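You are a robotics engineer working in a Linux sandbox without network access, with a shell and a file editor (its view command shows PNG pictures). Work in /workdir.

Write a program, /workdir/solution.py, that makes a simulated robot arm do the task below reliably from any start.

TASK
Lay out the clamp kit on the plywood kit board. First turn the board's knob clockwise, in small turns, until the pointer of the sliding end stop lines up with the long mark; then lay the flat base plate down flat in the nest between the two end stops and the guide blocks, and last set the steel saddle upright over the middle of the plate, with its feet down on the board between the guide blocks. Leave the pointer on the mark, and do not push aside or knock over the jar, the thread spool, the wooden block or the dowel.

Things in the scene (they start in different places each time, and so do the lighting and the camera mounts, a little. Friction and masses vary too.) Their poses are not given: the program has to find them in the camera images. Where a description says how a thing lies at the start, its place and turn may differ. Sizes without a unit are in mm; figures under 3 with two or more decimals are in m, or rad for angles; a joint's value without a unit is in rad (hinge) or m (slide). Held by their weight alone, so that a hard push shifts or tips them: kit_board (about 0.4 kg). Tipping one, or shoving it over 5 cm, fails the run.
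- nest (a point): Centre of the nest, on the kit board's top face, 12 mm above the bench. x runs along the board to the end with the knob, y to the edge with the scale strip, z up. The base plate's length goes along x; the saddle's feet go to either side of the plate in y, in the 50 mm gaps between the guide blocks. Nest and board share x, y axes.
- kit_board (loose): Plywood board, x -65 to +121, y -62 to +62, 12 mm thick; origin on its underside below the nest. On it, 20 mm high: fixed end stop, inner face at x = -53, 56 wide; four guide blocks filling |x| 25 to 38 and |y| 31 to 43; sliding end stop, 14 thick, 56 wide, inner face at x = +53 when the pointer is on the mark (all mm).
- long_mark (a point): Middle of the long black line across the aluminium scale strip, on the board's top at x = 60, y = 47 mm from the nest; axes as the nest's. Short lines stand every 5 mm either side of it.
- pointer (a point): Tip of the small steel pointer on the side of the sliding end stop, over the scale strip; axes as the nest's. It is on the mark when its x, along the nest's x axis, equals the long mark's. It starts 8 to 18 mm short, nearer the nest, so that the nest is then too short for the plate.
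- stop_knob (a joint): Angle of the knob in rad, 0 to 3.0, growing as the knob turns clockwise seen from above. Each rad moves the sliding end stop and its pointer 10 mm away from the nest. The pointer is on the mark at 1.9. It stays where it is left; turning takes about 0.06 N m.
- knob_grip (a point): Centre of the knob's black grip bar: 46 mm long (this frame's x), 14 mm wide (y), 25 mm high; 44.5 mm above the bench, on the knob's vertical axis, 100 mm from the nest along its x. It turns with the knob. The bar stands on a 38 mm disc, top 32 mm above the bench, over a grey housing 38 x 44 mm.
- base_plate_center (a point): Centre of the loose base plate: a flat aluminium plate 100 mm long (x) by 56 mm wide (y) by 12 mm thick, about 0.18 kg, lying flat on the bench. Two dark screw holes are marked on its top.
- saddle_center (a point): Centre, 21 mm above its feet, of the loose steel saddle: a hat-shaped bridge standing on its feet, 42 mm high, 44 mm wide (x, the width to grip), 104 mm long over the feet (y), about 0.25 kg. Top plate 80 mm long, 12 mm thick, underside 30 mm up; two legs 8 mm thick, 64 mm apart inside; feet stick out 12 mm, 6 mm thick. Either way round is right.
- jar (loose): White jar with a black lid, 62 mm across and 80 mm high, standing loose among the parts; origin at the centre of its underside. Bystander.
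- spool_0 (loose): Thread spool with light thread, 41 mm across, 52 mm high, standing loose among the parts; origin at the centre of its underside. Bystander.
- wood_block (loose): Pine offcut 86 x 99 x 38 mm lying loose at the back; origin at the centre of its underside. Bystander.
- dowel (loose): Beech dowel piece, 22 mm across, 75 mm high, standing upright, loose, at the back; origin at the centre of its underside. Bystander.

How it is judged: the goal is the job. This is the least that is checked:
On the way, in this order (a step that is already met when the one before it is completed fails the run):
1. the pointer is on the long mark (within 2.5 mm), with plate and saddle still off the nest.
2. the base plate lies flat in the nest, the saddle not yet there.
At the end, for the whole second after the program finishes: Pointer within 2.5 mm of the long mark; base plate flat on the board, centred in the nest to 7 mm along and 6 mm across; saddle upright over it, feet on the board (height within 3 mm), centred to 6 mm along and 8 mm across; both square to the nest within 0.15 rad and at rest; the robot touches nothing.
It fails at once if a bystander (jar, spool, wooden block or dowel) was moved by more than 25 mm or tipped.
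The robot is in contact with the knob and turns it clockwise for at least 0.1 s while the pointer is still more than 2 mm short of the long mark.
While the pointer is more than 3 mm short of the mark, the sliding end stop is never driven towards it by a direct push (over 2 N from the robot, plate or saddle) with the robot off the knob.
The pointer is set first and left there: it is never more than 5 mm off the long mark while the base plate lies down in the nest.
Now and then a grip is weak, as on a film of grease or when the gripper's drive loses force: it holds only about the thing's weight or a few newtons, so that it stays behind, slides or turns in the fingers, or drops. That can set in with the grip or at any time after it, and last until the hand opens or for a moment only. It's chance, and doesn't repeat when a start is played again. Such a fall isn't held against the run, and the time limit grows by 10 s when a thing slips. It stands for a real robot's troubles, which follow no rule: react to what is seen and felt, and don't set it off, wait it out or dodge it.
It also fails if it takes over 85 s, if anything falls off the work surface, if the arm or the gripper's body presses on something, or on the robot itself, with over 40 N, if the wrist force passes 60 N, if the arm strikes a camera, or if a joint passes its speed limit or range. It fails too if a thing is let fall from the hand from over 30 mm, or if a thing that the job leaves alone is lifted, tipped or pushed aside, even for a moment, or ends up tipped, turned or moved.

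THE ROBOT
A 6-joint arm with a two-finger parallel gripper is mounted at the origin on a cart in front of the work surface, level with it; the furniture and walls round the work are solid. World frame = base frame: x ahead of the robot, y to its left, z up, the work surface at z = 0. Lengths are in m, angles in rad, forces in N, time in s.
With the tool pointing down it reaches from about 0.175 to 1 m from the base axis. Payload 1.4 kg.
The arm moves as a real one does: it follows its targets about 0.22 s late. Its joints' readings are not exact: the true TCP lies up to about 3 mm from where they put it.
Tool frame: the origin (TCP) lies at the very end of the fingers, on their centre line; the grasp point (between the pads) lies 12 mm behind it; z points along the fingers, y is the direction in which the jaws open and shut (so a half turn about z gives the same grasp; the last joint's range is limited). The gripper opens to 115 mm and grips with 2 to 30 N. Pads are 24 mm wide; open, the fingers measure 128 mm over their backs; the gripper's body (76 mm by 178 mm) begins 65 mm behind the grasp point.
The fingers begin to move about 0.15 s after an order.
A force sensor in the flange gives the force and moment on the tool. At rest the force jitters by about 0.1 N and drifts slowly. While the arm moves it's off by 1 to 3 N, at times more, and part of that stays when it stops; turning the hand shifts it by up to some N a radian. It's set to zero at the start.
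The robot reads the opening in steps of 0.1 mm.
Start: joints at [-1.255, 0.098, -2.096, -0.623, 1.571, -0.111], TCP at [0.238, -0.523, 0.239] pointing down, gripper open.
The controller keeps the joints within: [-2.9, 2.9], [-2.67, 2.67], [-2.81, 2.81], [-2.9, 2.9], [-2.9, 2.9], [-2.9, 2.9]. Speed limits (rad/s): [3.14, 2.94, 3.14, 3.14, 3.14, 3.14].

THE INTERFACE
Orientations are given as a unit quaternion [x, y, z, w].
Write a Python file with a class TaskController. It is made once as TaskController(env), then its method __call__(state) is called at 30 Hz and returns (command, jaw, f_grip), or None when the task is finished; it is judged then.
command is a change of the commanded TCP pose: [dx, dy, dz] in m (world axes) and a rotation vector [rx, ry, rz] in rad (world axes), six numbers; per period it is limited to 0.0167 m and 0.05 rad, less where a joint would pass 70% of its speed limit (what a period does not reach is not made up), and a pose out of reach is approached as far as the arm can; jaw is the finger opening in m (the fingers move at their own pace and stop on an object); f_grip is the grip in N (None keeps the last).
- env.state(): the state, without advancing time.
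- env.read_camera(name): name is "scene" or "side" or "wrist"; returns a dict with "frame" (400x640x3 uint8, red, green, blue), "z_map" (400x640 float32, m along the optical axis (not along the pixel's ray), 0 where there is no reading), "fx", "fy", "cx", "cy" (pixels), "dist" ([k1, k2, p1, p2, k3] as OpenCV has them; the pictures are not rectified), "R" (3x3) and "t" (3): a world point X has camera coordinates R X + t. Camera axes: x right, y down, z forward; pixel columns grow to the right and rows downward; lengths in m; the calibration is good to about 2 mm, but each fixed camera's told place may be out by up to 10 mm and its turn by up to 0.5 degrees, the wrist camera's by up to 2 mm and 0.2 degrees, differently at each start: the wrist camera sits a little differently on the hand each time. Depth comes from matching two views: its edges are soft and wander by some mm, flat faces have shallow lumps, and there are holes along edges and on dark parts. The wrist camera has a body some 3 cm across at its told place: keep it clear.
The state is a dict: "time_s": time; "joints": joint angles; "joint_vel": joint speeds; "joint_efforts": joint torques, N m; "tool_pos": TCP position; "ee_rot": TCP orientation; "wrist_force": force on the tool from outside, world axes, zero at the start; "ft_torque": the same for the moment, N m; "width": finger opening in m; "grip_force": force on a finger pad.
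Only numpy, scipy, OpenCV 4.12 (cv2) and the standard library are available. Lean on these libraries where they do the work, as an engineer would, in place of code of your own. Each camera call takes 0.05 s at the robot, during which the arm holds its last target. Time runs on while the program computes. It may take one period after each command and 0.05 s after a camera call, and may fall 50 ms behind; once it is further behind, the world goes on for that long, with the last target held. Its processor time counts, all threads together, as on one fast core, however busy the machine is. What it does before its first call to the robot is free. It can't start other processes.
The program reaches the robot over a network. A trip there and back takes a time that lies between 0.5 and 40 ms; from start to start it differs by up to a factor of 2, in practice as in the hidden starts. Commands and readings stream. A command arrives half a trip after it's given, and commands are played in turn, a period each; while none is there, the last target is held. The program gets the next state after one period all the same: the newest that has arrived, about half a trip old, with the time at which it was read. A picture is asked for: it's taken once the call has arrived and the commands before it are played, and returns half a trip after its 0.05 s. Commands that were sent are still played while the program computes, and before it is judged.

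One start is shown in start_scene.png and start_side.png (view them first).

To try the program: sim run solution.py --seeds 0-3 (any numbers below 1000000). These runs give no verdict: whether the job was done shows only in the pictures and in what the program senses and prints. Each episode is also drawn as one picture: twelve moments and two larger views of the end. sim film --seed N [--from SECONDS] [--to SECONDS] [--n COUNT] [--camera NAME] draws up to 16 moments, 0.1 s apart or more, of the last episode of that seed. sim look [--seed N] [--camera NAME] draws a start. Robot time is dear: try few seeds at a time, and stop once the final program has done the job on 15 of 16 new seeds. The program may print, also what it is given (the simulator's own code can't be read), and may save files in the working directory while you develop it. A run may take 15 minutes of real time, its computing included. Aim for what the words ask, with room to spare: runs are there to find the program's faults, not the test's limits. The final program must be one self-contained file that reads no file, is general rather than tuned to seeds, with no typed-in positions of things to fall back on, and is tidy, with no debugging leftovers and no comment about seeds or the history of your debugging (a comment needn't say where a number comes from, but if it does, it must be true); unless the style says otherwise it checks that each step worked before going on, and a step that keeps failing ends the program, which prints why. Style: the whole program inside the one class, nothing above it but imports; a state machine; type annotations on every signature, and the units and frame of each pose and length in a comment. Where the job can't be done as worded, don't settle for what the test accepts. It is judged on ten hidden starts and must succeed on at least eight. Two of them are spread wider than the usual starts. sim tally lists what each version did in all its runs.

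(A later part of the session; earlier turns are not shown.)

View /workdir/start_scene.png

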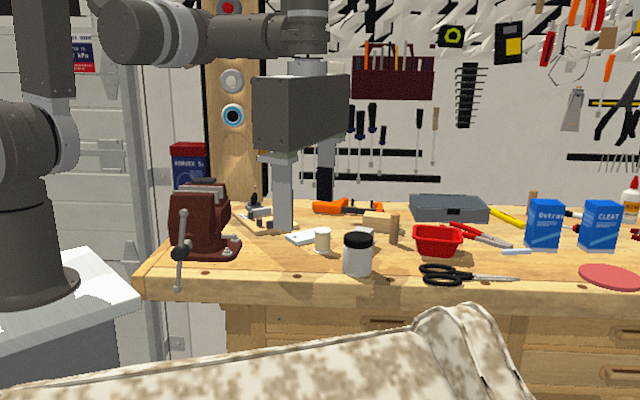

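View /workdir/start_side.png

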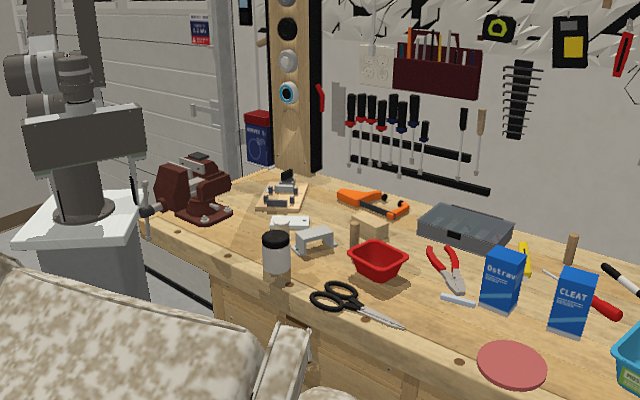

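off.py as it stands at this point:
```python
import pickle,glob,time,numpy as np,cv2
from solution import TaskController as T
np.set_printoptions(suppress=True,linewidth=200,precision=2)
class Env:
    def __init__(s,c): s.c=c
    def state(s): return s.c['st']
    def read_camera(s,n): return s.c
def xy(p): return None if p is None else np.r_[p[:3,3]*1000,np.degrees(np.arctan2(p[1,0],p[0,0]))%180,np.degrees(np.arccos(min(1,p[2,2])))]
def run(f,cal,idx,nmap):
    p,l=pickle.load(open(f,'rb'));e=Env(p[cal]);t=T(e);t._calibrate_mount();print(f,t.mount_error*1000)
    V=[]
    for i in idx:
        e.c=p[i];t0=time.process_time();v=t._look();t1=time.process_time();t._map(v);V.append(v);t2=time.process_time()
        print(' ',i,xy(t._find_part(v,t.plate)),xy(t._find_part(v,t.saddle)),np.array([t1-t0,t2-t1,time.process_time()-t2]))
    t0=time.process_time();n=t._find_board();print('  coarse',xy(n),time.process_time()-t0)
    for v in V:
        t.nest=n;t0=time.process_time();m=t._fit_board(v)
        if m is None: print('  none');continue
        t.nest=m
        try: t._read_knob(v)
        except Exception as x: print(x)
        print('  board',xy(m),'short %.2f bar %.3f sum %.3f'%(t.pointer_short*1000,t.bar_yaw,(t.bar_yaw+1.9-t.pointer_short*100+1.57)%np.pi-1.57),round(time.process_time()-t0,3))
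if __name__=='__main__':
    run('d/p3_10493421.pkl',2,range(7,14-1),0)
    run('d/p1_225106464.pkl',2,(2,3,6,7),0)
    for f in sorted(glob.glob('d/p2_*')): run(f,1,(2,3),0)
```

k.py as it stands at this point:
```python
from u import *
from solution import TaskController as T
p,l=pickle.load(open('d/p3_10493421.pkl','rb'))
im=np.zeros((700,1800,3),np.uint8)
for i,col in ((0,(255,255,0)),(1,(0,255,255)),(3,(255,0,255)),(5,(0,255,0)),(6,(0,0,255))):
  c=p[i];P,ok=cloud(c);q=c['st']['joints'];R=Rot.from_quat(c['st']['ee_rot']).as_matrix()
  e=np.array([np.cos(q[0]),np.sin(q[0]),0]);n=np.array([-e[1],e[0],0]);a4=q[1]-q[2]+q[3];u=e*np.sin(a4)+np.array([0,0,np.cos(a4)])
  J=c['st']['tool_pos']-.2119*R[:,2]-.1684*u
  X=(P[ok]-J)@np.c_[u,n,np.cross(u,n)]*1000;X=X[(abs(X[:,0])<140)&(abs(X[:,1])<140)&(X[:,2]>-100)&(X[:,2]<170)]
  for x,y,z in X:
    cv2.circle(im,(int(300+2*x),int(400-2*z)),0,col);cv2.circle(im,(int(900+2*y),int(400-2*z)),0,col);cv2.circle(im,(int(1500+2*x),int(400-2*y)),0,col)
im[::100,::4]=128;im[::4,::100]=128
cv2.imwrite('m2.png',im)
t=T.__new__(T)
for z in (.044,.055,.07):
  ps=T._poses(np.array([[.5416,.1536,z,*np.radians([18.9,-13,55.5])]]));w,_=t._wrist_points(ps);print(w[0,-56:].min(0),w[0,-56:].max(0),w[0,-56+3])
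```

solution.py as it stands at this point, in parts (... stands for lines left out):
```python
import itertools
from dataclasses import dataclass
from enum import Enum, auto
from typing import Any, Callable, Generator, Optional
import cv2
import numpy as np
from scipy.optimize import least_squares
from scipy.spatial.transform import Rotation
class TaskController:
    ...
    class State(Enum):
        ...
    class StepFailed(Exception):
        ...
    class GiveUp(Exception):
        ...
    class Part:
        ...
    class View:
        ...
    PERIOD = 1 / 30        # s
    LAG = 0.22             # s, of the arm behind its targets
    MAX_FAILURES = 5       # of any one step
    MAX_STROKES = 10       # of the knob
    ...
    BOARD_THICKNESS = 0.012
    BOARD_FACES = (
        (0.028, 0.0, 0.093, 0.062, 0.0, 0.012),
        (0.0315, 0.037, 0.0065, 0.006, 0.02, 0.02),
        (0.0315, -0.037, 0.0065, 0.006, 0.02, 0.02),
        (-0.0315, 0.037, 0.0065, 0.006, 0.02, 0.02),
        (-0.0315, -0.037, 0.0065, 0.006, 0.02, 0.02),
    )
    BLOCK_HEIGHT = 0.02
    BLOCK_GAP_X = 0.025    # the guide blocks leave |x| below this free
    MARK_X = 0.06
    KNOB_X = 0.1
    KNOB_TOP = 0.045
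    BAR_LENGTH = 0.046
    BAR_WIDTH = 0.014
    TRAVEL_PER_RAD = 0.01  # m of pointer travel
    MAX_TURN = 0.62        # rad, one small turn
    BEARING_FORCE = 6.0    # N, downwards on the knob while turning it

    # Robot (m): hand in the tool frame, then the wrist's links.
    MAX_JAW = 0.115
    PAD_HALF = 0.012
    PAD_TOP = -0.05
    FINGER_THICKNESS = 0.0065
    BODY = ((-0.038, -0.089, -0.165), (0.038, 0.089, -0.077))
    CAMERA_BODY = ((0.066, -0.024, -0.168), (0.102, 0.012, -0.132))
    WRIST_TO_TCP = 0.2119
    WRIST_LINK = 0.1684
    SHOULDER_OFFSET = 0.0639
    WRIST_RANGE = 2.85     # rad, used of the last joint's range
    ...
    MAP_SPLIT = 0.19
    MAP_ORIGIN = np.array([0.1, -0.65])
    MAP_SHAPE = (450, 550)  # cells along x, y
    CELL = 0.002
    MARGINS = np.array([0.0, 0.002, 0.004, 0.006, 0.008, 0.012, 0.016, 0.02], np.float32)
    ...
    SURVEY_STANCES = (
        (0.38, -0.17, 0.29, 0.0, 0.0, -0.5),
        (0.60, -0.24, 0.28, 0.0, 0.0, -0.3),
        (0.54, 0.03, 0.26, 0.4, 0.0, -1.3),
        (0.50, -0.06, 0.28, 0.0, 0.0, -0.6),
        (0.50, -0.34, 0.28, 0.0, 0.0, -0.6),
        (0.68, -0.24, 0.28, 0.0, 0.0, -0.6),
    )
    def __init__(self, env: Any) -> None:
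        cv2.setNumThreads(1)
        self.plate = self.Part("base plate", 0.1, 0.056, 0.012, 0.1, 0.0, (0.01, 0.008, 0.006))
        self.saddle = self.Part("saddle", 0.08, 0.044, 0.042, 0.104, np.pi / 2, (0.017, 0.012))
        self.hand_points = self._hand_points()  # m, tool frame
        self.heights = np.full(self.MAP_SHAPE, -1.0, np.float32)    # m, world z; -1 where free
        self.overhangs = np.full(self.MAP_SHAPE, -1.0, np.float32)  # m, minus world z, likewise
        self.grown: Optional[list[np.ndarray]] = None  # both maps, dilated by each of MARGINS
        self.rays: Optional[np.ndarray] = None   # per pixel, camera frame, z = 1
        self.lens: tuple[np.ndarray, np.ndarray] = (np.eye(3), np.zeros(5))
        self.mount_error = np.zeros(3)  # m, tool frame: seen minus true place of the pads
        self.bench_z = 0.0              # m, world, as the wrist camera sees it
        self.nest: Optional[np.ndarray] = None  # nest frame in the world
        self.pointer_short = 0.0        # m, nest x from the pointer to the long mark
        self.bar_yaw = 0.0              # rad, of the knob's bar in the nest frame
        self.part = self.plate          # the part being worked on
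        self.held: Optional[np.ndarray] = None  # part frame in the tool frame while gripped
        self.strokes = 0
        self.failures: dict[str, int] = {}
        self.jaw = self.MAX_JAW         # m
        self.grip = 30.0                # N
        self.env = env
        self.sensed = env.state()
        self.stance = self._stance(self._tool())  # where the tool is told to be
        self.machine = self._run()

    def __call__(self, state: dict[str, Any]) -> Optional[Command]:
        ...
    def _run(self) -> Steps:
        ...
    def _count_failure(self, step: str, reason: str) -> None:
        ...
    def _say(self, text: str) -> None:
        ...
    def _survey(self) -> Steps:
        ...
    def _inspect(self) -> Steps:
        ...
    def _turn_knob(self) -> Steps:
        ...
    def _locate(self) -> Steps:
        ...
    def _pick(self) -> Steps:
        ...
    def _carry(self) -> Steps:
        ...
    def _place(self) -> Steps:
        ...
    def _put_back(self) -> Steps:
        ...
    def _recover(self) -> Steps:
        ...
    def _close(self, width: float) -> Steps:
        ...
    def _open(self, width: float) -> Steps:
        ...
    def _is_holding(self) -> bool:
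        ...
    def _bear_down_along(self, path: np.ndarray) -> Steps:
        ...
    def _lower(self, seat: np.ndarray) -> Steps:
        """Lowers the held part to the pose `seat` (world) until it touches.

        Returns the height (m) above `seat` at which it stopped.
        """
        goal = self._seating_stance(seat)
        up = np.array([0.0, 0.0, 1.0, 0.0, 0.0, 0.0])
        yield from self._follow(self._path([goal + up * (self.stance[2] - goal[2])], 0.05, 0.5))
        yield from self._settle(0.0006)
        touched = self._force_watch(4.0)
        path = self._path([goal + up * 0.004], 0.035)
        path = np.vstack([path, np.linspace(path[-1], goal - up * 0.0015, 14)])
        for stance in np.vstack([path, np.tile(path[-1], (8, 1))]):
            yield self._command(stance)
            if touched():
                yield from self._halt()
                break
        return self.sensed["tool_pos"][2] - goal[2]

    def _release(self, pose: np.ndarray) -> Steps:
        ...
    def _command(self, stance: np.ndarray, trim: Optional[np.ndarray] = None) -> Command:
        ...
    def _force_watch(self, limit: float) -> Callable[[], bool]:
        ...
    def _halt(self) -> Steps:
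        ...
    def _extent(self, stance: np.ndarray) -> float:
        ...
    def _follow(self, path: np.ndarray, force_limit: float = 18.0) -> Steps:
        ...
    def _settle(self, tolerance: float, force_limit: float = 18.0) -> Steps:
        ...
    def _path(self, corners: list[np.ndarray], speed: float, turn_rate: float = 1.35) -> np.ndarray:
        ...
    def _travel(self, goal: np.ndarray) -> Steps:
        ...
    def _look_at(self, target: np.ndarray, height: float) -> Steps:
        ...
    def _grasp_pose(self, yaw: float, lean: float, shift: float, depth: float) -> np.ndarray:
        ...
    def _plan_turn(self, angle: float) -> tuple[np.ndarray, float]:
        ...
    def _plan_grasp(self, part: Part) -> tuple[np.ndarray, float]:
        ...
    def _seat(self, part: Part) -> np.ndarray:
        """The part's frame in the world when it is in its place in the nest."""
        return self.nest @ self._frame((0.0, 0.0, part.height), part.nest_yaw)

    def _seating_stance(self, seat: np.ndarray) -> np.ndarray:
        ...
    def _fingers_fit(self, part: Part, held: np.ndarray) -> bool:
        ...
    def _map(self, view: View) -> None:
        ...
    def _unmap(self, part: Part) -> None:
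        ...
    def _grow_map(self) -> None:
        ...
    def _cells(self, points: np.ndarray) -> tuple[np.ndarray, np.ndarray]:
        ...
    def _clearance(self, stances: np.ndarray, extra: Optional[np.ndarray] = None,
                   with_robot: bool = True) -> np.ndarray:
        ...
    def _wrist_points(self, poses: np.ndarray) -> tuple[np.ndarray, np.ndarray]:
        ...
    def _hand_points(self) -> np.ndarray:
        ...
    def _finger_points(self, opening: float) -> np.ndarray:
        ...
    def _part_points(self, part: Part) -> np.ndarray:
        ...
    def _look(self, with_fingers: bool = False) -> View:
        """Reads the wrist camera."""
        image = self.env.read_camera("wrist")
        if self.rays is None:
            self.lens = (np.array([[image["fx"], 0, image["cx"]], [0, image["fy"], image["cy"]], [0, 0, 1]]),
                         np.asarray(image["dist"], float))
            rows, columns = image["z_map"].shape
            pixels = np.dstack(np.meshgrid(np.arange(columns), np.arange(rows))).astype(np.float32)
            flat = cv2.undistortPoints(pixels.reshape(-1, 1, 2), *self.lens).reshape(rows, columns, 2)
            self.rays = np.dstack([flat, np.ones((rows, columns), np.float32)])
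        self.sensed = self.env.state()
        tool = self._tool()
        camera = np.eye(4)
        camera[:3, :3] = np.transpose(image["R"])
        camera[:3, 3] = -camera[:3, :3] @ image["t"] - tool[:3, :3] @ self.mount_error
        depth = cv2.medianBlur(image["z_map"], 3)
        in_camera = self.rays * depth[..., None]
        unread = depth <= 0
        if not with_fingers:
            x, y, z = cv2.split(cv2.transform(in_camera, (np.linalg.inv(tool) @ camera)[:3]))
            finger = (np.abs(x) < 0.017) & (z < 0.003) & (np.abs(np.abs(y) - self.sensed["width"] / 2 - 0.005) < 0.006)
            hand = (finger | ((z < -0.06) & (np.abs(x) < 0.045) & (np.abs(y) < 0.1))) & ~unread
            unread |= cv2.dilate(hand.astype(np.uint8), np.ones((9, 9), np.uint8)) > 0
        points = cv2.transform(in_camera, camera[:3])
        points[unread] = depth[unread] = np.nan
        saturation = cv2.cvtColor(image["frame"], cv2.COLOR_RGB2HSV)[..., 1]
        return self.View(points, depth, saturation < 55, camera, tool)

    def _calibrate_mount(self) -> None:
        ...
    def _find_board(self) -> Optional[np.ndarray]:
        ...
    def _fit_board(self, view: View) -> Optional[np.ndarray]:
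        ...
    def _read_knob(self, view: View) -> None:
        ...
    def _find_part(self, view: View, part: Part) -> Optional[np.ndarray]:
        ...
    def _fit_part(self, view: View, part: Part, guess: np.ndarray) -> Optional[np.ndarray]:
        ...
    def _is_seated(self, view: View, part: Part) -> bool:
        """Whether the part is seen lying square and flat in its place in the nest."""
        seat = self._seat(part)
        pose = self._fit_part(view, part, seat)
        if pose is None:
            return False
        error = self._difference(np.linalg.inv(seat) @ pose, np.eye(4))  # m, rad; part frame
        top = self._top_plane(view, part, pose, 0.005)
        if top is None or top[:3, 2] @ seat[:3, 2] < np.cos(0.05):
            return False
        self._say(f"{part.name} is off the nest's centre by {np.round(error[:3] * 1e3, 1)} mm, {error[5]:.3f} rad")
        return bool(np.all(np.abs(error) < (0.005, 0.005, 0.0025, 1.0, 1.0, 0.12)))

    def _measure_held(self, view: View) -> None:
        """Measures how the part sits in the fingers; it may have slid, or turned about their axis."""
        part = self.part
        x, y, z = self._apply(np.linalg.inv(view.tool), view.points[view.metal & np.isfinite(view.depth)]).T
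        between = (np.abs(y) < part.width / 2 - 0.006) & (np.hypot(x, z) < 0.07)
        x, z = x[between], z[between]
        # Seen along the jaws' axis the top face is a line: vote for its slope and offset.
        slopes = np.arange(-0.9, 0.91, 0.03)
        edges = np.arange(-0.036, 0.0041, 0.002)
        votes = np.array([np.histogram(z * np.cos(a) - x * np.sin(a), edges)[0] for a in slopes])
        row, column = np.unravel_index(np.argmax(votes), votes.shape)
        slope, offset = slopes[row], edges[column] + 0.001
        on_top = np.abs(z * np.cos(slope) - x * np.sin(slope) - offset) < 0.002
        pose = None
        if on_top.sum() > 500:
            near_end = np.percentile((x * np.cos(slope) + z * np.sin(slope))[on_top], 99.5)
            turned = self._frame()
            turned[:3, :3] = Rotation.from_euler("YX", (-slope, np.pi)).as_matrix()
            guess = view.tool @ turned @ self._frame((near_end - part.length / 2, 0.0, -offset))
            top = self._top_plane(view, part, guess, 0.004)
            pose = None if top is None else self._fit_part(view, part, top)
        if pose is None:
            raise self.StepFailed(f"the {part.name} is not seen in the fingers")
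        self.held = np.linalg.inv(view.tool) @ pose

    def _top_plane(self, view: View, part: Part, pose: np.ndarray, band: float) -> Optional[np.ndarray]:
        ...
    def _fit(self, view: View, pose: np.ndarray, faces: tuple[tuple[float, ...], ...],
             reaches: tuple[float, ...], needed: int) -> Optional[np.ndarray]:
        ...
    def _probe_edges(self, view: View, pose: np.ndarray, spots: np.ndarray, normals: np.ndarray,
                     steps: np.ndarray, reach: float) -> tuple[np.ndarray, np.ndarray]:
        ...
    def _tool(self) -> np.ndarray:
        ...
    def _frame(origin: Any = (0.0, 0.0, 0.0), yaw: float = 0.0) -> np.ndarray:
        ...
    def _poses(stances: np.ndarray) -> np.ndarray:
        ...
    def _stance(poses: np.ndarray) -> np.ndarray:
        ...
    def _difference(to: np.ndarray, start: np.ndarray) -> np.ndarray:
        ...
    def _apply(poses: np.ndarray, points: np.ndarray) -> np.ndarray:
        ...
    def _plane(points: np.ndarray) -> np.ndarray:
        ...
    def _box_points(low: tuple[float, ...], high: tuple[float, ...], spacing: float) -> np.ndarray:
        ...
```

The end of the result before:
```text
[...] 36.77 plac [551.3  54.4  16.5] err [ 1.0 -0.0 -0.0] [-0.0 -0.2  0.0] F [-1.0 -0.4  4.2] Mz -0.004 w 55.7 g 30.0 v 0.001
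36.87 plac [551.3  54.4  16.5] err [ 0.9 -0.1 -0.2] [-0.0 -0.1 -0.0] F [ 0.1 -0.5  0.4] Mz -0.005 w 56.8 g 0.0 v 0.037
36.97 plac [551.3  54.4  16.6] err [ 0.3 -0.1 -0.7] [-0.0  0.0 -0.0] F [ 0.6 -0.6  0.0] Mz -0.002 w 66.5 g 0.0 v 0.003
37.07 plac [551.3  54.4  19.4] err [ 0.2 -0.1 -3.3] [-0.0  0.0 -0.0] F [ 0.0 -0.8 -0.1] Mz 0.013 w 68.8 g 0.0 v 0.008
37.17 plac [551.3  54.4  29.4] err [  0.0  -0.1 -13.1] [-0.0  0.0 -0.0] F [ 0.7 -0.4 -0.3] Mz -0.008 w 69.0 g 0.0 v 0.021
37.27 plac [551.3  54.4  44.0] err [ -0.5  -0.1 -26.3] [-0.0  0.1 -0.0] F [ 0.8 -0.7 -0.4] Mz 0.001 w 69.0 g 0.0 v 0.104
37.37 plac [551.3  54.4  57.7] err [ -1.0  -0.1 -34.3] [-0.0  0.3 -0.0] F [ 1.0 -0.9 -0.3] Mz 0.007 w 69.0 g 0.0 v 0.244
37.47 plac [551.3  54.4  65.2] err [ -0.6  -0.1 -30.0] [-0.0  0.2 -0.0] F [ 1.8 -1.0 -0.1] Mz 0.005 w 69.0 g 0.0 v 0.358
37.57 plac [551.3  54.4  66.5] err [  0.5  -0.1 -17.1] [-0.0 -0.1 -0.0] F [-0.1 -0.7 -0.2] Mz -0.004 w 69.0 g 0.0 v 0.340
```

```bash
cd /workdir; sed -i 's/touched = self._force_watch(4.0)/touched = self._force_watch(3.2)/' solution.py; python3 mk.py; sim run dev.py --seeds 10-15 | cut -c1-220
```

```text
seed 10: ran (53.56 s, 2.0 s of it while the program computed)
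  peaks (forces smoothed over 0.04 s; joint_speed as a share of its limit): {'wrist_N': 9.79, 'joint_speed': 0.49}
  printed:
    [ 10.3 s] pointer 13.0 mm short of the mark
       turn 0.43 w46 [574.7  68.6  42.4] [ -0.   0. -42.] ->-67 clr 20 board 81.4 [559.7 -30.3  14.4]
    [ 16.4 s] pointer 8.5 mm short of the mark
       turn 0.43 w46 [575.9  67.7  42.5] [ -0.   0. -67.] ->-91 clr 20 board 80.9 [560.1 -31.1  14.5]
    [ 21.6 s] pointer 5.1 mm short of the mark
       turn 0.51 w46 [577.4  67.9  42.5] [  0.    0.  -92.2] ->-121 clr 20 board 80.0 [560.1 -30.6  14.5]
    [ 26.9 s] pointer 0.0 mm short of the mark
       grasp [ 578.1 -268.8    4.8] [ -0.2  -0.1 -59.3] open 76 clr [20.] board 79.2 [559.9 -30.9  14.5]
       held [ 0.6 -0.1 -9.7] chg [ 0.8 -0.1  0.4] [ -0.3  -0.2 179.7] F 30.0 w 55.7
       held [ 0.6 -0.2 -9.4] chg [-0.  -0.2  0.2] [-0.1 -0.1  0.2] F 30.0 w 55.7
       gap -0.2 [559.7 -30.7  14.2]
    [ 39.0 s] pointer -0.1 mm short of the mark
    [ 39.0 s] base plate is off the nest's centre by [ 0.9 -1.1 -0.1] mm, -0.014 rad
       grasp [ 563.5 -365.3   27.7] [ -0.1  -0.2 -19.4] open 64 clr [20.] board 79.2 [560.1 -31.   14.6]
       held [  1.    0.8 -16.5] chg [1.  0.8 0.4] [ -0.3   0.  178.9] F 30.0 w 43.8
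       held [  0.8   0.2 -16.3] chg [-0.2 -0.6  0.2] [ 0.  -0.1  0.6] F 30.0 w 43.8
       gap -0.4 [559.9 -30.3  14.1]
    [ 52.0 s] pointer 0.2 mm short of the mark
    [ 52.0 s] base plate is off the nest's centre by [ 0.8 -1.5  0. ] mm, -0.003 rad
    [ 52.0 s] saddle is off the nest's centre by [ 0.1  0.3 -0.1] mm, -0.002 rad
    [ 52.0 s] done: pointer on the mark, plate and saddle in the nest
    surv:0.0 insp:8.3 turn:10.3 insp:15.5 turn:16.4 insp:20.7 turn:21.6 insp:26.0 loca:26.9 pick:28.4 carr:32.8 plac:34.9 insp:38.0 loca:39.0 pick:40.8 carr:45.3 plac:47.9 insp:51.0
    d/r_311357230.pkl mount [-0.8  0.4  1.6] bench 2.5
seed 11: ran (51.91 s, 1.52 s of it while the program computed)
  peaks (forces smoothed over 0.04 s; joint_speed as a share of its limit): {'wrist_N': 10.22, 'joint_speed': 0.49}
  printed:
    [  6.8 s] pointer 16.5 mm short of the mark
       turn 0.55 w14 [553.8  75.4  42.1] [   0.     0.  -116.2] ->-148 clr 20 board 77.0 [531.3 -22.1  14.1]
    [ 12.7 s] pointer 11.3 mm short of the mark
       turn 0.57 w46 [554.7  75.3  42.2] [ -0.    0.  -57.5] ->-90 clr 20 board 76.1 [530.7 -21.8  14.2]
    [ 19.3 s] pointer 6.0 mm short of the mark
       turn 0.60 w46 [555.5  74.1  42.2] [ -0.   0. -89.] ->-123 clr 20 board 76.0 [531.2 -22.9  14.2]
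    [ 24.7 s] pointer 0.1 mm short of the mark
       grasp [ 484.1 -229.1    8.9] [ -10.6   20.5 -152.6] open 76 clr [7.1] board 75.3 [530.8 -22.7  14.2]
       held [ 1.9 -0.3 -5.6] chg [-0.2 -0.3 -0.5] [-70.4   0.2 165.4] F 30.0 w 55.5
       held [ 2.2  0.  -5.3] chg [0.3 0.3 0.2] [-0.2  0.   0.4] F 30.0 w 55.5
       gap -0.0 [530.6 -21.6  14.5]
    [ 36.6 s] pointer 0.2 mm short of the mark
    [ 36.6 s] base plate is off the nest's centre by [ 0.6 -0.7  0.1] mm, 0.005 rad
       grasp [ 634.2 -327.4   27.6] [-0.1  0.2 31.3] open 64 clr [20.] board 75.2 [531.  -22.8  14.2]
       held [  2.4   0.8 -17.1] chg [ 2.2  0.8 -0. ] [-0.4  0.  -0.9] F 30.0 w 43.8
       held [  1.9   0.1 -16.8] chg [-0.4 -0.7  0.3] [ 0.1 -0.1  0.8] F 30.0 w 43.8
       gap 0.2 [531.5 -22.4  13.8]
    [ 50.5 s] pointer 0.0 mm short of the mark
    [ 50.5 s] base plate is off the nest's centre by [ 0.7 -0.8  0.1] mm, 0.006 rad
    [ 50.5 s] saddle is off the nest's centre by [-1.2  0.1  0.2] mm, -0.004 rad
    [ 50.5 s] done: pointer on the mark, plate and saddle in the nest
    surv:0.0 insp:5.1 turn:6.8 insp:11.8 turn:12.7 insp:18.3 turn:19.3 insp:23.7 loca:24.7 pick:26.2 carr:30.5 plac:32.2 insp:35.4 loca:36.6 pick:38.3 carr:43.5 plac:46.1 insp:49.6
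    d/r_896027903.pkl mount [-1.5  2.2  2. ] bench 2.2
seed 12: ran (52.83 s, 1.48 s of it while the program computed)
  peaks (forces smoothed over 0.04 s; joint_speed as a share of its limit): {'wrist_N': 14.88, 'joint_speed': 0.49}
  printed:
    [  6.6 s] pointer 14.4 mm short of the mark
       turn 0.48 w14 [607.3 114.4  45.8] [  12.4   -8.2 -123.5] ->-151 clr 16 board 82.2 [593.8  15.4  14.7]
    [ 13.8 s] pointer 10.0 mm short of the mark
       turn 0.50 w46 [607.7 113.   48.8] [ 26.2  14.1 -61.7] ->-90 clr 16 board 81.6 [593.   14.1  14.8]
    [ 20.5 s] pointer 5.4 mm short of the mark
       turn 0.54 w46 [609.1 112.9  45.9] [ 14.9   0.4 -88.5] ->-119 clr 20 board 80.6 [592.7  14.2  14.8]
    [ 26.4 s] pointer 0.2 mm short of the mark
       grasp [ 575.4 -201.1    4.8] [  -0.2   -0.1 -154.6] open 76 clr [20.] board 79.1 [592.3  14.1  14.8]
       held [ 0.5 -0.6 -9.8] chg [ 0.6 -0.6  0.3] [   0.1    0.1 -180. ] F 30.0 w 55.7
       held [ 1.2 -0.3 -9.7] chg [0.7 0.3 0.2] [-0.1  0.1  0.2] F 30.0 w 55.7
       gap -0.1 [592.1  14.2  14.4]
    [ 38.0 s] pointer 0.2 mm short of the mark
    [ 38.0 s] base plate is off the nest's centre by [ 1.  -1.   0.1] mm, 0.001 rad
       grasp [ 527.1 -317.3   27.8] [-0.2 -0.1 -3. ] open 64 clr [20.] board 79.1 [592.2  14.1  14.8]
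       held [  1.3   0.1 -16.6] chg [1.3 0.1 0.5] [   0.5    0.3 -180. ] F 30.0 w 43.8
       held [  1.4   0.4 -16.5] chg [0.  0.2 0. ] [-0.  -0.1 -0.5] F 30.0 w 43.8
       gap -0.2 [592.8  15.   14.4]
    [ 51.3 s] pointer 0.2 mm short of the mark
    [ 51.3 s] base plate is off the nest's centre by [ 1.3 -1.   0. ] mm, -0.008 rad
    [ 51.3 s] saddle is off the nest's centre by [-0.7 -0.5 -0.2] mm, -0.016 rad
    [ 51.3 s] done: pointer on the mark, plate and saddle in the nest
    surv:0.0 insp:5.0 turn:6.6 insp:12.4 turn:13.8 insp:19.2 turn:20.5 insp:25.4 loca:26.4 pick:27.9 carr:31.8 plac:33.6 insp:36.8 loca:38.0 pick:39.7 carr:44.7 plac:47.0 insp:50.4
    d/r_226298487.pkl mount [ 0.7  1.5 -0.1] bench 2.7
seed 13: ran (51.3 s, 1.37 s of it while the program computed)
  peaks (forces smoothed over 0.04 s; joint_speed as a share of its limit): {'wrist_N': 9.64, 'joint_speed': 0.49}
  printed:
    [  6.5 s] pointer 17.4 mm short of the mark
       turn 0.58 w14 [593.1  83.7  42.3] [   0.     0.  -104.7] ->-138 clr 20 board 85.1 [584.4 -16.   14.3]
    [ 12.7 s] pointer 11.6 mm short of the mark
       turn 0.58 w14 [593.1  83.4  43.8] [ 5.1 -5.5 42.7] ->10 clr 16 board 84.3 [583.2 -16.1  14.2]
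    [ 20.6 s] pointer 6.0 mm short of the mark
       turn 0.60 w46 [598.5  84.6  43.6] [  7.3   1.3 -79.9] ->-114 clr 20 board 82.7 [585.9 -14.6  14. ]
    [ 27.2 s] pointer 0.4 mm short of the mark
       grasp [ 521.9 -266.7    6.7] [ 11.2  -1.4 -98.1] open 76 clr [6.5] board 81.3 [584.3 -16.1  14.4]
       held [-1.1 -0.8 -7.2] chg [ 0.6 -0.8  0.3] [ 35.6  -0.4 176.4] F 30.0 w 55.6
       held [-1.2  0.1 -7.1] chg [-0.1  0.9  0.2] [-0.1 -0.  -0.3] F 30.0 w 55.6
       gap 0.0 [583.9 -15.8  13.6]
    [ 38.7 s] pointer 0.1 mm short of the mark
    [ 38.7 s] base plate is off the nest's centre by [ 0.6 -0.8  0.2] mm, -0.003 rad
       grasp [ 690.5 -160.1   27.6] [ -0.2   0.2 -53.9] open 64 clr [20.] board 81.2 [584.6 -16.4  14.3]
       held [  0.4  -0.3 -17. ] chg [ 0.5 -0.3 -0. ] [   0.     0.3 -179.5] F 30.0 w 43.8
       held [  0.4  -0.2 -16.9] chg [0.  0.1 0.1] [-0.  -0.1 -0.3] F 30.0 w 43.8
       gap 0.4 [585.6 -14.7  13.9]
    [ 49.9 s] pointer 0.4 mm short of the mark
    [ 49.9 s] base plate is off the nest's centre by [ 0.5 -0.8  0.2] mm, 0.011 rad
    [ 49.9 s] saddle is off the nest's centre by [-0.7  0.1  0.2] mm, -0.000 rad
    [ 49.9 s] done: pointer on the mark, plate and saddle in the nest
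    surv:0.0 insp:5.0 turn:6.5 insp:11.8 turn:12.7 insp:19.5 turn:20.6 insp:26.3 loca:27.2 pick:28.8 carr:32.7 plac:34.6 insp:37.7 loca:38.7 pick:40.1 carr:44.2 plac:45.8 insp:48.9
    d/r_777830700.pkl mount [-0.4  2.8  0.9] bench 2.0
seed 14: ran (50.67 s, 0.86 s of it while the program computed)
  peaks (forces smoothed over 0.04 s; joint_speed as a share of its limit): {'wrist_N': 15.29, 'joint_speed': 0.49}
  printed:
    [  6.3 s] pointer 11.7 mm short of the mark
       turn 0.58 w14 [586.6 104.5  42.5] [   0.     0.  -116.4] ->-150 clr 16 board 105.7 [613.7   8.3  14.5]
    [ 13.3 s] pointer 6.2 mm short of the mark
       turn 0.31 w46 [586.4 103.7  49.9] [ 32.2  18.7 -59.9] ->-78 clr 20 board 105.3 [612.7   7.3  14.6]
    [ 20.1 s] pointer 3.2 mm short of the mark
       turn 0.32 w46 [588.1 104.1  45.6] [ 14.6   3.2 -77.6] ->-96 clr 20 board 104.9 [613.7   7.5  14.5]
    [ 26.2 s] pointer 0.1 mm short of the mark
       grasp [ 620.1 -149.1    4.7] [  -0.2   -0.  -120.5] open 76 clr [20.] board 103.4 [612.7   6.4  14.6]
       held [  0.   -0.3 -10. ] chg [ 0.2 -0.3  0.1] [   0.1    0.2 -180. ] F 30.0 w 55.7
       held [ 0.5 -0.2 -9.7] chg [0.4 0.  0.3] [-0.1  0.   0.2] F 30.0 w 55.7
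       gap -0.1 [613.    6.9  14.4]
    [ 37.3 s] pointer 0.3 mm short of the mark
    [ 37.3 s] base plate is off the nest's centre by [ 0.5 -1.1  0.1] mm, -0.001 rad
       grasp [ 497.2 -272.    27.4] [ -0.1  -0.1 -16.7] open 64 clr [20.] board 103.3 [613.8   7.6  14.5]
       held [  0.3  -0.3 -16.9] chg [ 0.4 -0.3  0.1] [   0.3    0.2 -179.9] F 30.0 w 43.8
       held [ -0.1  -0.  -16.5] chg [-0.5  0.3  0.4] [ 0.  -0.1 -0.9] F 30.0 w 43.8
       gap -0.2 [613.    7.7  14.3]
    [ 49.3 s] pointer -0.0 mm short of the mark
    [ 49.3 s] base plate is off the nest's centre by [ 0.9 -1.1  0.1] mm, 0.002 rad
    [ 49.3 s] saddle is off the nest's centre by [-0.8  0.3 -0. ] mm, -0.017 rad
    [ 49.3 s] done: pointer on the mark, plate and saddle in the nest
    surv:0.0 insp:4.8 turn:6.3 insp:12.1 turn:13.3 insp:18.6 turn:20.1 insp:25.0 loca:26.2 pick:27.5 carr:31.3 plac:32.8 insp:35.9 loca:37.3 pick:38.9 carr:43.0 plac:45.1 insp:48.3
    d/r_460366164.pkl mount [-0.6  2.2  0.9] bench 2.5
seed 15: ran (47.97 s, 0.97 s of it while the program computed)
  peaks (forces smoothed over 0.04 s; joint_speed as a share of its limit): {'wrist_N': 11.02, 'joint_speed': 0.49}
  printed:
    [  6.3 s] pointer 11.9 mm short of the mark
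       turn 0.60 w46 [547.9 -20.3  41.6] [ -0.   0. -50.] ->-84 clr 20 board 77.7 [ 526.6 -118.    13.6]
    [ 12.4 s] pointer 6.5 mm short of the mark
       turn 0.32 w46 [548.7 -20.6  41.7] [ -0.    0.  -84.3] ->-103 clr 20 board 77.0 [ 526.2 -118.1   13.7]
    [ 17.5 s] pointer 3.4 mm short of the mark
       turn 0.34 w46 [550.  -21.1  41.7] [   0.     0.  -102.9] ->-122 clr 20 board 76.2 [ 526.2 -118.2   13.7]
    [ 22.7 s] pointer 0.1 mm short of the mark
       grasp [ 607.9 -281.1    6.5] [  -0.4   11.3 -178.4] open 76 clr [9.5] board 75.4 [ 525.8 -118.2   13.8]
       held [ 2.3 -0.2 -8.2] chg [ 0.8 -0.2 -0.7] [-35.7  -0.3 176.2] F 30.0 w 55.6
       held [ 2.6 -0.3 -8. ] chg [ 0.3 -0.1  0.2] [-0.1  0.   0.1] F 30.0 w 55.6
       gap 0.2 [ 525.9 -117.3   14.2]
    [ 34.5 s] pointer 0.0 mm short of the mark
    [ 34.5 s] base plate is off the nest's centre by [ 0.6 -0.7  0. ] mm, -0.005 rad
       grasp [ 438.6 -273.1   26.8] [  0.1  -0.2 -37. ] open 64 clr [20.] board 75.3 [ 526.3 -118.3   13.7]
       held [  1.5   0.  -17.4] chg [ 1.3  0.  -0.3] [   0.5   -0.5 -180. ] F 29.9 w 43.8
       held [  0.9  -0.3 -17.2] chg [-0.5 -0.4  0.2] [-0.  -0.1  0.7] F 29.9 w 43.8
       gap 0.2 [ 526.5 -117.1   13.7]
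    [ 46.6 s] pointer 0.0 mm short of the mark
    [ 46.6 s] base plate is off the nest's centre by [ 0.7 -0.8  0.1] mm, -0.001 rad
    [ 46.6 s] saddle is off the nest's centre by [-1.   0.3  0.2] mm, 0.006 rad
    [ 46.6 s] done: pointer on the mark, plate and saddle in the nest
    surv:0.0 insp:4.8 turn:6.3 insp:11.5 turn:12.4 insp:16.6 turn:17.5 insp:21.8 loca:22.7 pick:24.1 carr:28.3 plac:30.3 insp:33.4 loca:34.5 pick:35.9 carr:40.4 plac:42.3 insp:45.6
    d/r_454646399.pkl mount [-0.1 -0.   0.6] bench 1.6
seed 10 drawn, picture: /workdir/pics/film_22_10.png
seed 11 drawn, picture: /workdir/pics/film_22_11.png
seed 12 drawn, picture: /workdir/pics/film_22_12.png
seed 13 drawn, picture: /workdir/pics/film_22_13.png
seed 14 drawn, picture: /workdir/pics/film_22_14.png
seed 15 drawn, picture: /workdir/pics/film_22_15.png
6 run
```

```bash
cd /workdir; cat > k.py <<'E'
from off import *
for f in sorted(glob.glob('d/r_*')):
    p,l=pickle.load(open(f,'rb'));e=Env(p[0]);t=T(e);t._calibrate_mount();e.c=p[2];v=t._look();t._map(v)
    S=cv2.cvtColor(p[2]['frame'],cv2.COLOR_RGB2HSV)[...,1];P=v.points;z=P[...,2]-t.bench_z;o=[]
    for part in (t.plate,t.saddle):
        q=t._find_part(v,part)
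        if q is None: o.append(None);continue
        L=t._apply(np.linalg.inv(q),P.reshape(-1,3));m=np.all(abs(L)<(part.length/2-.003,part.width/2-.003,.003),1);o.append(np.percentile(S.ravel()[m],[50,98]))
    b=(abs(z-.038)<.002)&(P[...,0]>.72)&(P[...,1]>-.27)&(P[...,1]<-.08)
    print(f,o,'block',np.percentile(S[b],[2,50]),cv2.minAreaRect(P[b][:,:2])[1],'bench',np.percentile(S[abs(z)<.003],[50]),'board',np.percentile(S[(abs(z-.012)<.002)&(P[...,1]>-.1)&(P[...,0]>.45)&(P[...,0]<.68)],[20,50]))
E
OPENBLAS_NUM_THREADS=1 python3 k.py; sim film --seed 11 --from 27 --to 36 --n 12 --camera side
```

View /workdir/pics/film_22_11.png

```text
picture: /workdir/pics/part_2_11.png
Traceback (most recent call last):
  File "/workdir/k.py", line 10, in <module>
    print(f,o,'block',np.percentile(S[b],[2,50]),cv2.minAreaRect(P[b][:,:2])[1],'bench',np.percentile(S[abs(z)<.003],[50]),'board',np.percentile(S[(abs(z-.012)<.002)&(P[...,1]>-.1)&(P[...,0]>.45)&(P[...,0]<.68)],[20,50]))
                                                 ~~~~~~~~~~~~~~~^^^^^^^^^^^^
cv2.error: OpenCV(4.12.0) /io/opencv/modules/imgproc/src/convhull.cpp:143: error: (-215:Assertion failed) total >= 0 && (depth == CV_32F || depth == CV_32S) in function 'convexHull'
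```

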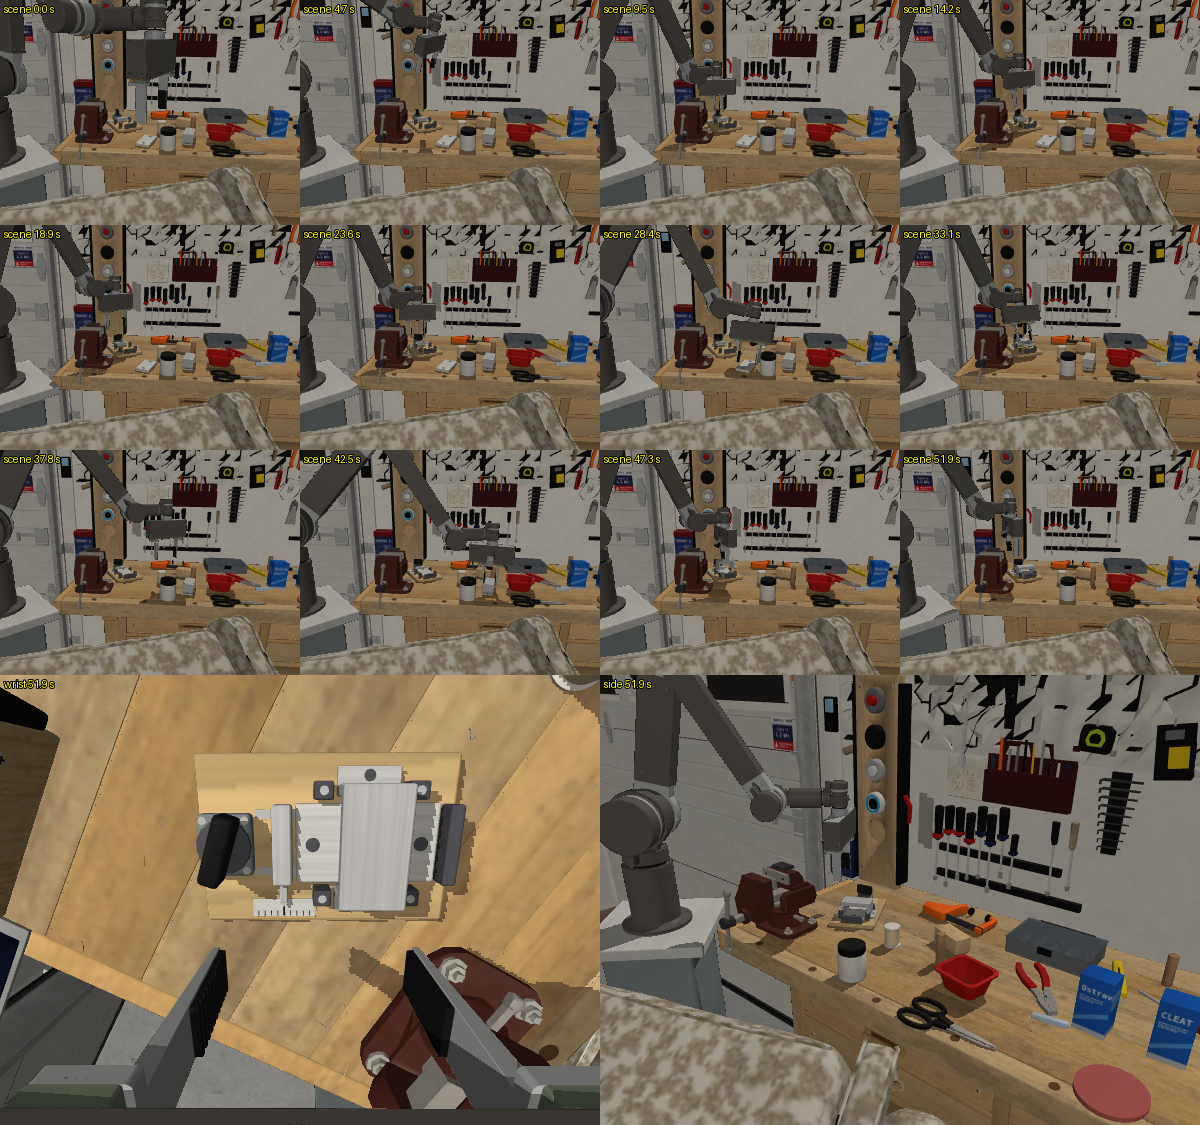

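```bash
cd /workdir; sed -i 's/cv2.minAreaRect(P\[b\]\[:,:2\])/cv2.minAreaRect(np.float32(P[b][:,:2]).copy())/' k.py; OPENBLAS_NUM_THREADS=1 python3 k.py
cat > inj.py <<'E'
# usage: inj.py out.py "[(part,state,delay_s,mode), ...]" : dev-only grip loosening
import sys
s=open('dev.py').read()+'''
Dev=TaskController
class TaskController(Dev):
    todo=%s
    active=None
    def __call__(s,st):
        r=super().__call__(st)
        if r is None: return r
        if s.todo and s.active is None and s.held is not None:
            part,state,delay,mode=s.todo[0]
            if s.part.name[0]==part and s.marks[-1][0]==state and st['time_s']-s.marks[-1][1]>delay:
                s.active=mode; s.todo=s.todo[1:]; s.t0=st['time_s']; print('   INJECT',mode,round(st['time_s'],2))
        if s.active is not None:
            if s.jaw>0 or s.held is None: s.active=None
            elif s.active=='weak': return r[0],r[1],2.0
            elif st['time_s']-s.t0<.25: return r[0],s.part.width+.002,r[2]
            else: s.active=None
        return r
'''%sys.argv[2]
open(sys.argv[1],'w').write(s)
E
sed -i 's/MAX_TURN = 0.62 /MAX_TURN = 0.68 /' solution.py; python3 mk.py
python3 inj.py i1.py "[('b','carr',0.0,'weak'),('s','carr',0.0,'weak')]"; sim run i1.py --seeds 16 | cut -c1-260
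python3 inj.py i2.py "[('b','carr',1.2,'drop')]"; sim run i2.py --seeds 17 | cut -c1-260
```

```text
d/r_156398268.pkl [array([1., 5.]), array([6.  , 9.38])] block [67. 76.] (0.06945579499006271, 0.08795095235109329) bench [86.] board [80. 83.]
d/r_226298487.pkl [array([11., 14.]), array([5., 7.])] block [62. 72.] (0.044944070279598236, 0.07785351574420929) bench [82.] board [55. 63.]
d/r_311357230.pkl [array([5., 9.]), None] block [84. 91.] (0.04360947757959366, 0.08743179589509964) bench [95.] board [86. 88.]
d/r_454646399.pkl [array([5.  , 6.84]), array([3., 4.])] block [60. 76.] (0.08286670595407486, 0.16526751220226288) bench [88.] board [84. 88.]
d/r_460366164.pkl [array([ 1., 10.]), None] block [78. 86.] (0.07044709473848343, 0.09668277949094772) bench [90.] board [83. 85.]
d/r_661667832.pkl [array([1., 5.]), array([ 6., 10.])] block [67. 76.] (0.10183149576187134, 0.07181999832391739) bench [86.] board [80. 83.]
d/r_777830700.pkl [array([2., 8.]), array([6., 9.])] block [51.96 77.  ] (0.046811267733573914, 0.09732509404420853) bench [84.] board [67. 73.]
d/r_896027903.pkl [array([4., 7.]), array([4., 5.])] block [74. 82.] (0.045073822140693665, 0.08816338330507278) bench [89.] board [82. 86.]
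seed 16: ran (41.88 s, 0.76 s of it while the program computed)
  peaks (forces smoothed over 0.04 s; joint_speed as a share of its limit): {'wrist_N': 11.11, 'joint_speed': 0.49}
  printed:
    [  6.2 s] pointer 11.3 mm short of the mark
       turn 0.57 w46 [533.  -36.4  41.8] [ -0.    0.  -43.8] ->-76 clr 20 board 88.2 [ 529.9 -136.4   13.8]
    [ 12.5 s] pointer 6.3 mm short of the mark
       turn 0.63 w46 [533.6 -37.   41.9] [ -0.    0.  -75.7] ->-112 clr 18 board 87.6 [ 529.3 -136.9   13.9]
    [ 18.0 s] pointer 0.1 mm short of the mark
       grasp [ 673.5 -232.6    4.3] [ -0.1   0.  -86.2] open 76 clr [20.] board 86.8 [ 528.6 -137.3   13.9]
       held [  0.1  -0.4 -10.5] chg [ 0.3 -0.4 -0.4] [   0.     0.  -179.9] F 30.0 w 55.7
       INJECT weak 23.18
       held [  0.2  -0.6 -10.3] chg [ 0.  -0.1  0.2] [-0.2 -0.  -0.2] F 2.0 w 56.0
       gap -0.0 [ 528.6 -137.2   14. ]
    [ 28.9 s] pointer -0.2 mm short of the mark
    [ 28.9 s] base plate is off the nest's centre by [ 0.1 -0.1  0.1] mm, -0.003 rad
       grasp [ 560.2 -308.    27.2] [  0.    0.  -10.7] open 64 clr [20.] board 86.8 [ 529.  -137.5   13.9]
       held [  1.8   0.3 -17.4] chg [ 1.7  0.3 -0.3] [ -0.1   0.2 179.1] F 30.0 w 43.8
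       INJECT weak 34.91
       held [  1.7  -0.  -17.2] chg [-0.1 -0.3  0.2] [ 0.1 -0.1  0.7] F 2.0 w 44.0
       gap 0.1 [ 529.4 -136.2   13.6]
    [ 40.4 s] pointer -0.2 mm short of the mark
    [ 40.4 s] base plate is off the nest's centre by [ 0.3 -0.1  0.2] mm, -0.003 rad
    [ 40.4 s] saddle is off the nest's centre by [0.  0.3 0.3] mm, -0.007 rad
    [ 40.4 s] done: pointer on the mark, plate and saddle in the nest
    surv:0.0 insp:4.8 turn:6.2 insp:11.6 turn:12.5 insp:17.0 loca:18.0 pick:19.3 carr:23.1 plac:24.8 insp:27.8 loca:28.9 pick:30.3 carr:34.9 plac:36.4 insp:39.5
    d/r_511389380.pkl mount [-1.3  1.4  0.7] bench 1.5
seed 16 drawn, picture: /workdir/pics/film_23_16.png
1 run
seed 17: ran (46.68 s, 1.09 s of it while the program computed)
  peaks (forces smoothed over 0.04 s; joint_speed as a share of its limit): {'wrist_N': 10.44, 'joint_speed': 0.49}
  printed:
    [  6.5 s] pointer 15.9 mm short of the mark
       turn 0.53 w14 [608.3  56.5  42.3] [   0.     0.  -107.3] ->-138 clr 20 board 88.6 [605.9 -43.5  14.3]
    [ 12.3 s] pointer 11.3 mm short of the mark
       turn 0.56 w46 [609.6  56.5  42.3] [ -0.   0. -48.] ->-80 clr 16 board 87.3 [605.  -43.4  14.3]
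    [ 18.6 s] pointer 5.7 mm short of the mark
       turn 0.57 w46 [610.9  54.7  42.3] [ -0.    0.  -78.6] ->-111 clr 20 board 87.2 [606.  -45.2  14.3]
    [ 23.9 s] pointer 0.4 mm short of the mark
       grasp [ 592.6 -189.3    4.5] [  -0.1    0.1 -153.4] open 76 clr [20.] board 86.2 [605.3 -45.2  14.3]
       held [ 0.6 -0.3 -9.8] chg [ 0.7 -0.3 -0.1] [ -0.5  -0.3 179.9] F 30.0 w 55.7
       INJECT drop 30.43
       held [12.   3.  26.9] chg [11.4  3.3 36.7] [-0.2 14.4  0.9] F 0.0 w 57.9
    [ 30.9 s] PLACE (base plate next): the base plate slipped out of the fingers
    [ 33.0 s] pointer -0.0 mm short of the mark
    [ 33.0 s] base plate is off the nest's centre by [-2.4  2.8  0. ] mm, -0.002 rad
       grasp [ 555.4 -294.    27.4] [-0.   0.1 -0.1] open 64 clr [20.] board 85.8 [605.2 -45.4  14.4]
       held [  1.5   0.4 -16.8] chg [ 1.7  0.4 -0.1] [-0.2  0.1 -0.3] F 30.0 w 43.8
       held [  1.2  -0.  -16.7] chg [-0.3 -0.5  0.2] [-0.1 -0.1  0.6] F 30.0 w 43.8
       gap 0.3 [606.3 -43.9  14.1]
    [ 45.3 s] pointer 0.2 mm short of the mark
    [ 45.3 s] base plate is off the nest's centre by [-2.4  3.1 -0.1] mm, 0.001 rad
    [ 45.3 s] saddle is off the nest's centre by [-0.9  0.4  0.1] mm, 0.008 rad
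    [ 45.3 s] done: pointer on the mark, plate and saddle in the nest
    surv:0.0 insp:4.8 turn:6.5 insp:11.3 turn:12.3 insp:17.7 turn:18.6 insp:23.0 loca:23.9 pick:25.2 carr:29.2 plac:30.9 reco:30.9 insp:32.0 loca:33.0 pick:34.6 carr:39.3 plac:41.2 insp:44.3
    d/r_603719170.pkl mount [0.6 1.3 0.4] bench 2.2
seed 17 drawn, picture: /workdir/pics/film_24_17.png
1 run
```

```bash
cd /workdir; python3 - <<'E'
s=open('solution.py').read()
s=s.replace("saturation < 55","saturation < 36")
s=s.replace('''        self.part = self.plate          #''','''        self.plate_y = 0.0              # m, nest y of the plate once it lies in the nest
        self.part = self.plate          #''')
s=s.replace('''        return self.nest @ self._frame((0.0, 0.0, part.height), part.nest_yaw)

''','''        across = self.plate_y if part is self.saddle else 0.0  # the saddle has to straddle the plate
        return self.nest @ self._frame((0.0, across, part.height), part.nest_yaw)

''')
s=s.replace('''        self._say(f"{part.name} is off the nest's centre by {np.round(error[:3] * 1e3, 1)} mm, {error[5]:.3f} rad")
        return bool(np.all(np.abs(error) < (0.005, 0.005, 0.0025, 1.0, 1.0, 0.12)))
''','''        self._say(f"{part.name} lies {np.round(error[:3] * 1e3, 1)} mm and {error[5]:.3f} rad off its place")
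        if part is self.plate:
            self.plate_y = float(np.clip(error[1], -0.003, 0.003))
        return bool(np.all(np.abs(error) < (0.005, 0.0045, 0.0025, 1.0, 1.0, 0.12)))
''')
s=s.replace('''        if pose is None:
            raise self.StepFailed(f"the {part.name} is not seen in the fingers")
''','''        if pose is None or (np.linalg.inv(pose) @ view.tool)[2, 3] > 0.003:
            raise self.StepFailed(f"the {part.name} is not seen in the fingers")
''')
open('solution.py','w').write(s)
E
python3 mk.py
python3 inj.py i1.py "[('b','carr',0.55,'drop')]"; sim run i1.py --seeds 17 | cut -c1-260 | tail -n +10
python3 inj.py i2.py "[('s','carr',1.0,'drop')]"; sim run i2.py --seeds 16,18 | cut -c1-260
```

```text
    [ 23.9 s] pointer 0.3 mm short of the mark
       grasp [ 592.7 -189.2    4.5] [  -0.1    0.1 -153.4] open 76 clr [20.] board 85.9 [604.7 -45.2  14.3]
       held [ 0.7 -0.3 -9.9] chg [ 0.7 -0.3 -0.1] [ -0.5  -0.4 179.6] F 30.0 w 55.7
       INJECT drop 29.76
    [ 30.3 s] CARRY (base plate next): the base plate slipped out of the fingers
    [ 32.4 s] pointer 0.2 mm short of the mark
       grasp [ 612.2 -165.3    4.2] [ -0.2   0.  -24.6] open 76 clr [8.] board 86.1 [605.4 -44.8  14.4]
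       held [  0.6  -0.1 -10.3] chg [ 1.  -0.1 -0.4] [ -0.5  -0.1 179.7] F 30.0 w 55.7
       held [ 0.6 -0.  -9.9] chg [-0.   0.   0.3] [-0.  -0.   0.2] F 30.0 w 55.7
       gap -0.1 [605.2 -44.4  14.3]
    [ 44.9 s] pointer 0.3 mm short of the mark
    [ 44.9 s] base plate lies [ 0.5 -1.   0.1] mm and -0.011 rad off its place
       grasp [ 555.3 -294.1   27.4] [-0.1  0.1 -0.3] open 64 clr [20.] board 86.2 [605.4 -44.7  14.4]
       held [  1.6   0.3 -17. ] chg [ 1.8  0.3 -0.2] [-0.1  0.1 -0.6] F 30.0 w 43.8
       held [  1.3  -0.1 -16.7] chg [-0.3 -0.3  0.2] [-0.  -0.   0.3] F 30.0 w 43.8
       gap 0.3 [606.5 -43.3  14. ]
    [ 57.3 s] pointer 0.3 mm short of the mark
    [ 57.3 s] base plate lies [ 0.7 -1.1  0.1] mm and -0.009 rad off its place
    [ 57.3 s] saddle lies [-0.6  0.2  0.1] mm and -0.007 rad off its place
    [ 57.3 s] done: pointer on the mark, plate and saddle in the nest
    surv:0.0 insp:4.8 turn:6.3 insp:11.2 turn:12.2 insp:17.7 turn:18.6 insp:22.9 loca:23.9 pick:25.2 carr:29.2 reco:30.3 insp:31.3 loca:32.4 pick:34.6 carr:39.0 plac:40.8 insp:43.9 loca:44.9 pick:46.5 carr:51.3 plac:53.2 insp:56.3
    d/r_951635268.pkl mount [0.6 1.3 0.4] bench 2.2
seed 17 drawn, picture: /workdir/pics/film_25_17.png
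1 run
seed 16: ran (51.33 s, 1.87 s of it while the program computed)
  peaks (forces smoothed over 0.04 s; joint_speed as a share of its limit): {'wrist_N': 11.64, 'joint_speed': 0.49}
  printed:
    [  6.4 s] pointer 11.3 mm short of the mark
       turn 0.57 w46 [533.  -36.4  41.8] [ -0.    0.  -42.9] ->-75 clr 20 board 88.2 [ 529.8 -136.3   13.8]
    [ 12.7 s] pointer 6.2 mm short of the mark
       turn 0.62 w46 [533.6 -37.1  41.9] [ -0.    0.  -75.1] ->-111 clr 16 board 87.6 [ 529.5 -137.    13.9]
    [ 18.1 s] pointer 0.2 mm short of the mark
       grasp [ 673.5 -232.6    4.3] [ -0.1   0.1 -86.3] open 76 clr [20.] board 86.9 [ 528.8 -137.3   13.9]
       held [  0.1  -0.3 -10.5] chg [ 0.2 -0.3 -0.4] [ -0.   -0.  179.9] F 30.0 w 55.7
       held [  0.2  -0.4 -10.4] chg [ 0.1 -0.1  0.1] [-0. -0.  0.] F 30.0 w 55.7
       gap 0.2 [ 528.8 -137.1   14. ]
    [ 29.1 s] pointer 0.1 mm short of the mark
    [ 29.1 s] base plate lies [-0.2 -0.6  0.1] mm and -0.003 rad off its place
       grasp [ 560.2 -307.9   27.2] [  0.    0.  -10.3] open 64 clr [20.] board 86.8 [ 529.2 -137.4   13.9]
       held [  1.7  -0.1 -17.2] chg [ 1.5 -0.1 -0.2] [   0.2   -0.2 -179.6] F 30.0 w 43.8
       INJECT drop 36.03
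    [ 36.5 s] CARRY (saddle next): the saddle is not seen in the fingers
    [ 36.6 s] RECOVER (saddle next): the saddle slipped out of the fingers
    [ 38.5 s] pointer -0.1 mm short of the mark
    [ 38.5 s] base plate lies [ 0.2 -0.8  0.1] mm and -0.001 rad off its place
    [ 40.8 s] finding the saddle: it is not where it was
    [ 49.8 s] giving up: not found lying the right way up on the bench: saddle
    surv:0.0 insp:4.9 turn:6.4 insp:11.7 turn:12.7 insp:17.1 loca:18.1 pick:19.5 carr:23.3 plac:24.9 insp:28.0 loca:29.1 pick:30.4 carr:35.0 reco:36.5 reco:36.6 insp:37.5 loca:38.5 surv:40.8
    d/r_877275026.pkl mount [-1.3  1.4  0.7] bench 1.6
seed 18: ran (53.32 s, 2.11 s of it while the program computed)
  peaks (forces smoothed over 0.04 s; joint_speed as a share of its limit): {'wrist_N': 12.59, 'joint_speed': 0.49}
  printed:
    [  6.4 s] pointer 8.2 mm short of the mark
       turn 0.41 w46 [546.7 134.3  47.3] [ 21.4   6.3 -73.6] ->-97 clr 20 board 79.0 [527.5  36.2  14.7]
    [ 12.5 s] pointer 4.9 mm short of the mark
       turn 0.49 w46 [548.6 134.5  42.8] [  0.    0.  -97.9] ->-126 clr 16 board 77.6 [527.2  36.9  14.8]
    [ 18.0 s] pointer -0.0 mm short of the mark
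       grasp [ 594. -237.    5.] [  -0.1    0.1 -132.2] open 76 clr [20.] board 77.1 [526.7  36.9  14.7]
       held [ 0.6 -0.4 -9.7] chg [ 0.9 -0.4  0.2] [ -0.3  -0.4 179.6] F 30.0 w 55.7
       held [ 0.8 -0.1 -9.4] chg [0.2 0.3 0.3] [-0.2 -0.   0.4] F 30.0 w 55.7
       gap -0.3 [527.   37.1  14.4]
    [ 30.1 s] pointer -0.1 mm short of the mark
    [ 30.1 s] base plate lies [ 0.9 -1.   0. ] mm and -0.013 rad off its place
       grasp [ 517.8 -166.1   27.7] [-0.2 -0.1 16.6] open 64 clr [20.] board 77.0 [527.1  36.8  14.7]
       held [  1.8   0.1 -16.8] chg [1.7 0.1 0.2] [ 0.2 -0.  -1. ] F 30.0 w 43.8
       INJECT drop 37.63
    [ 38.2 s] CARRY (saddle next): the saddle slipped out of the fingers
    [ 40.0 s] pointer -0.6 mm short of the mark
    [ 40.0 s] base plate lies [ 1.4 -1.3  0.1] mm and -0.006 rad off its place
    [ 42.3 s] finding the saddle: it is not where it was
    [ 51.8 s] giving up: not found lying the right way up on the bench: board, saddle
    surv:0.0 insp:4.8 turn:6.4 insp:11.3 turn:12.5 insp:17.1 loca:18.0 pick:19.7 carr:23.6 plac:25.9 insp:29.0 loca:30.1 pick:31.5 carr:36.6 reco:38.2 insp:39.0 loca:40.0 surv:42.3
    d/r_359484080.pkl mount [-0.8  2.  -0.1] bench 3.4
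seed 16 drawn, picture: /workdir/pics/film_27_16.png
seed 18 drawn, picture: /workdir/pics/film_27_18.png
2 run
```

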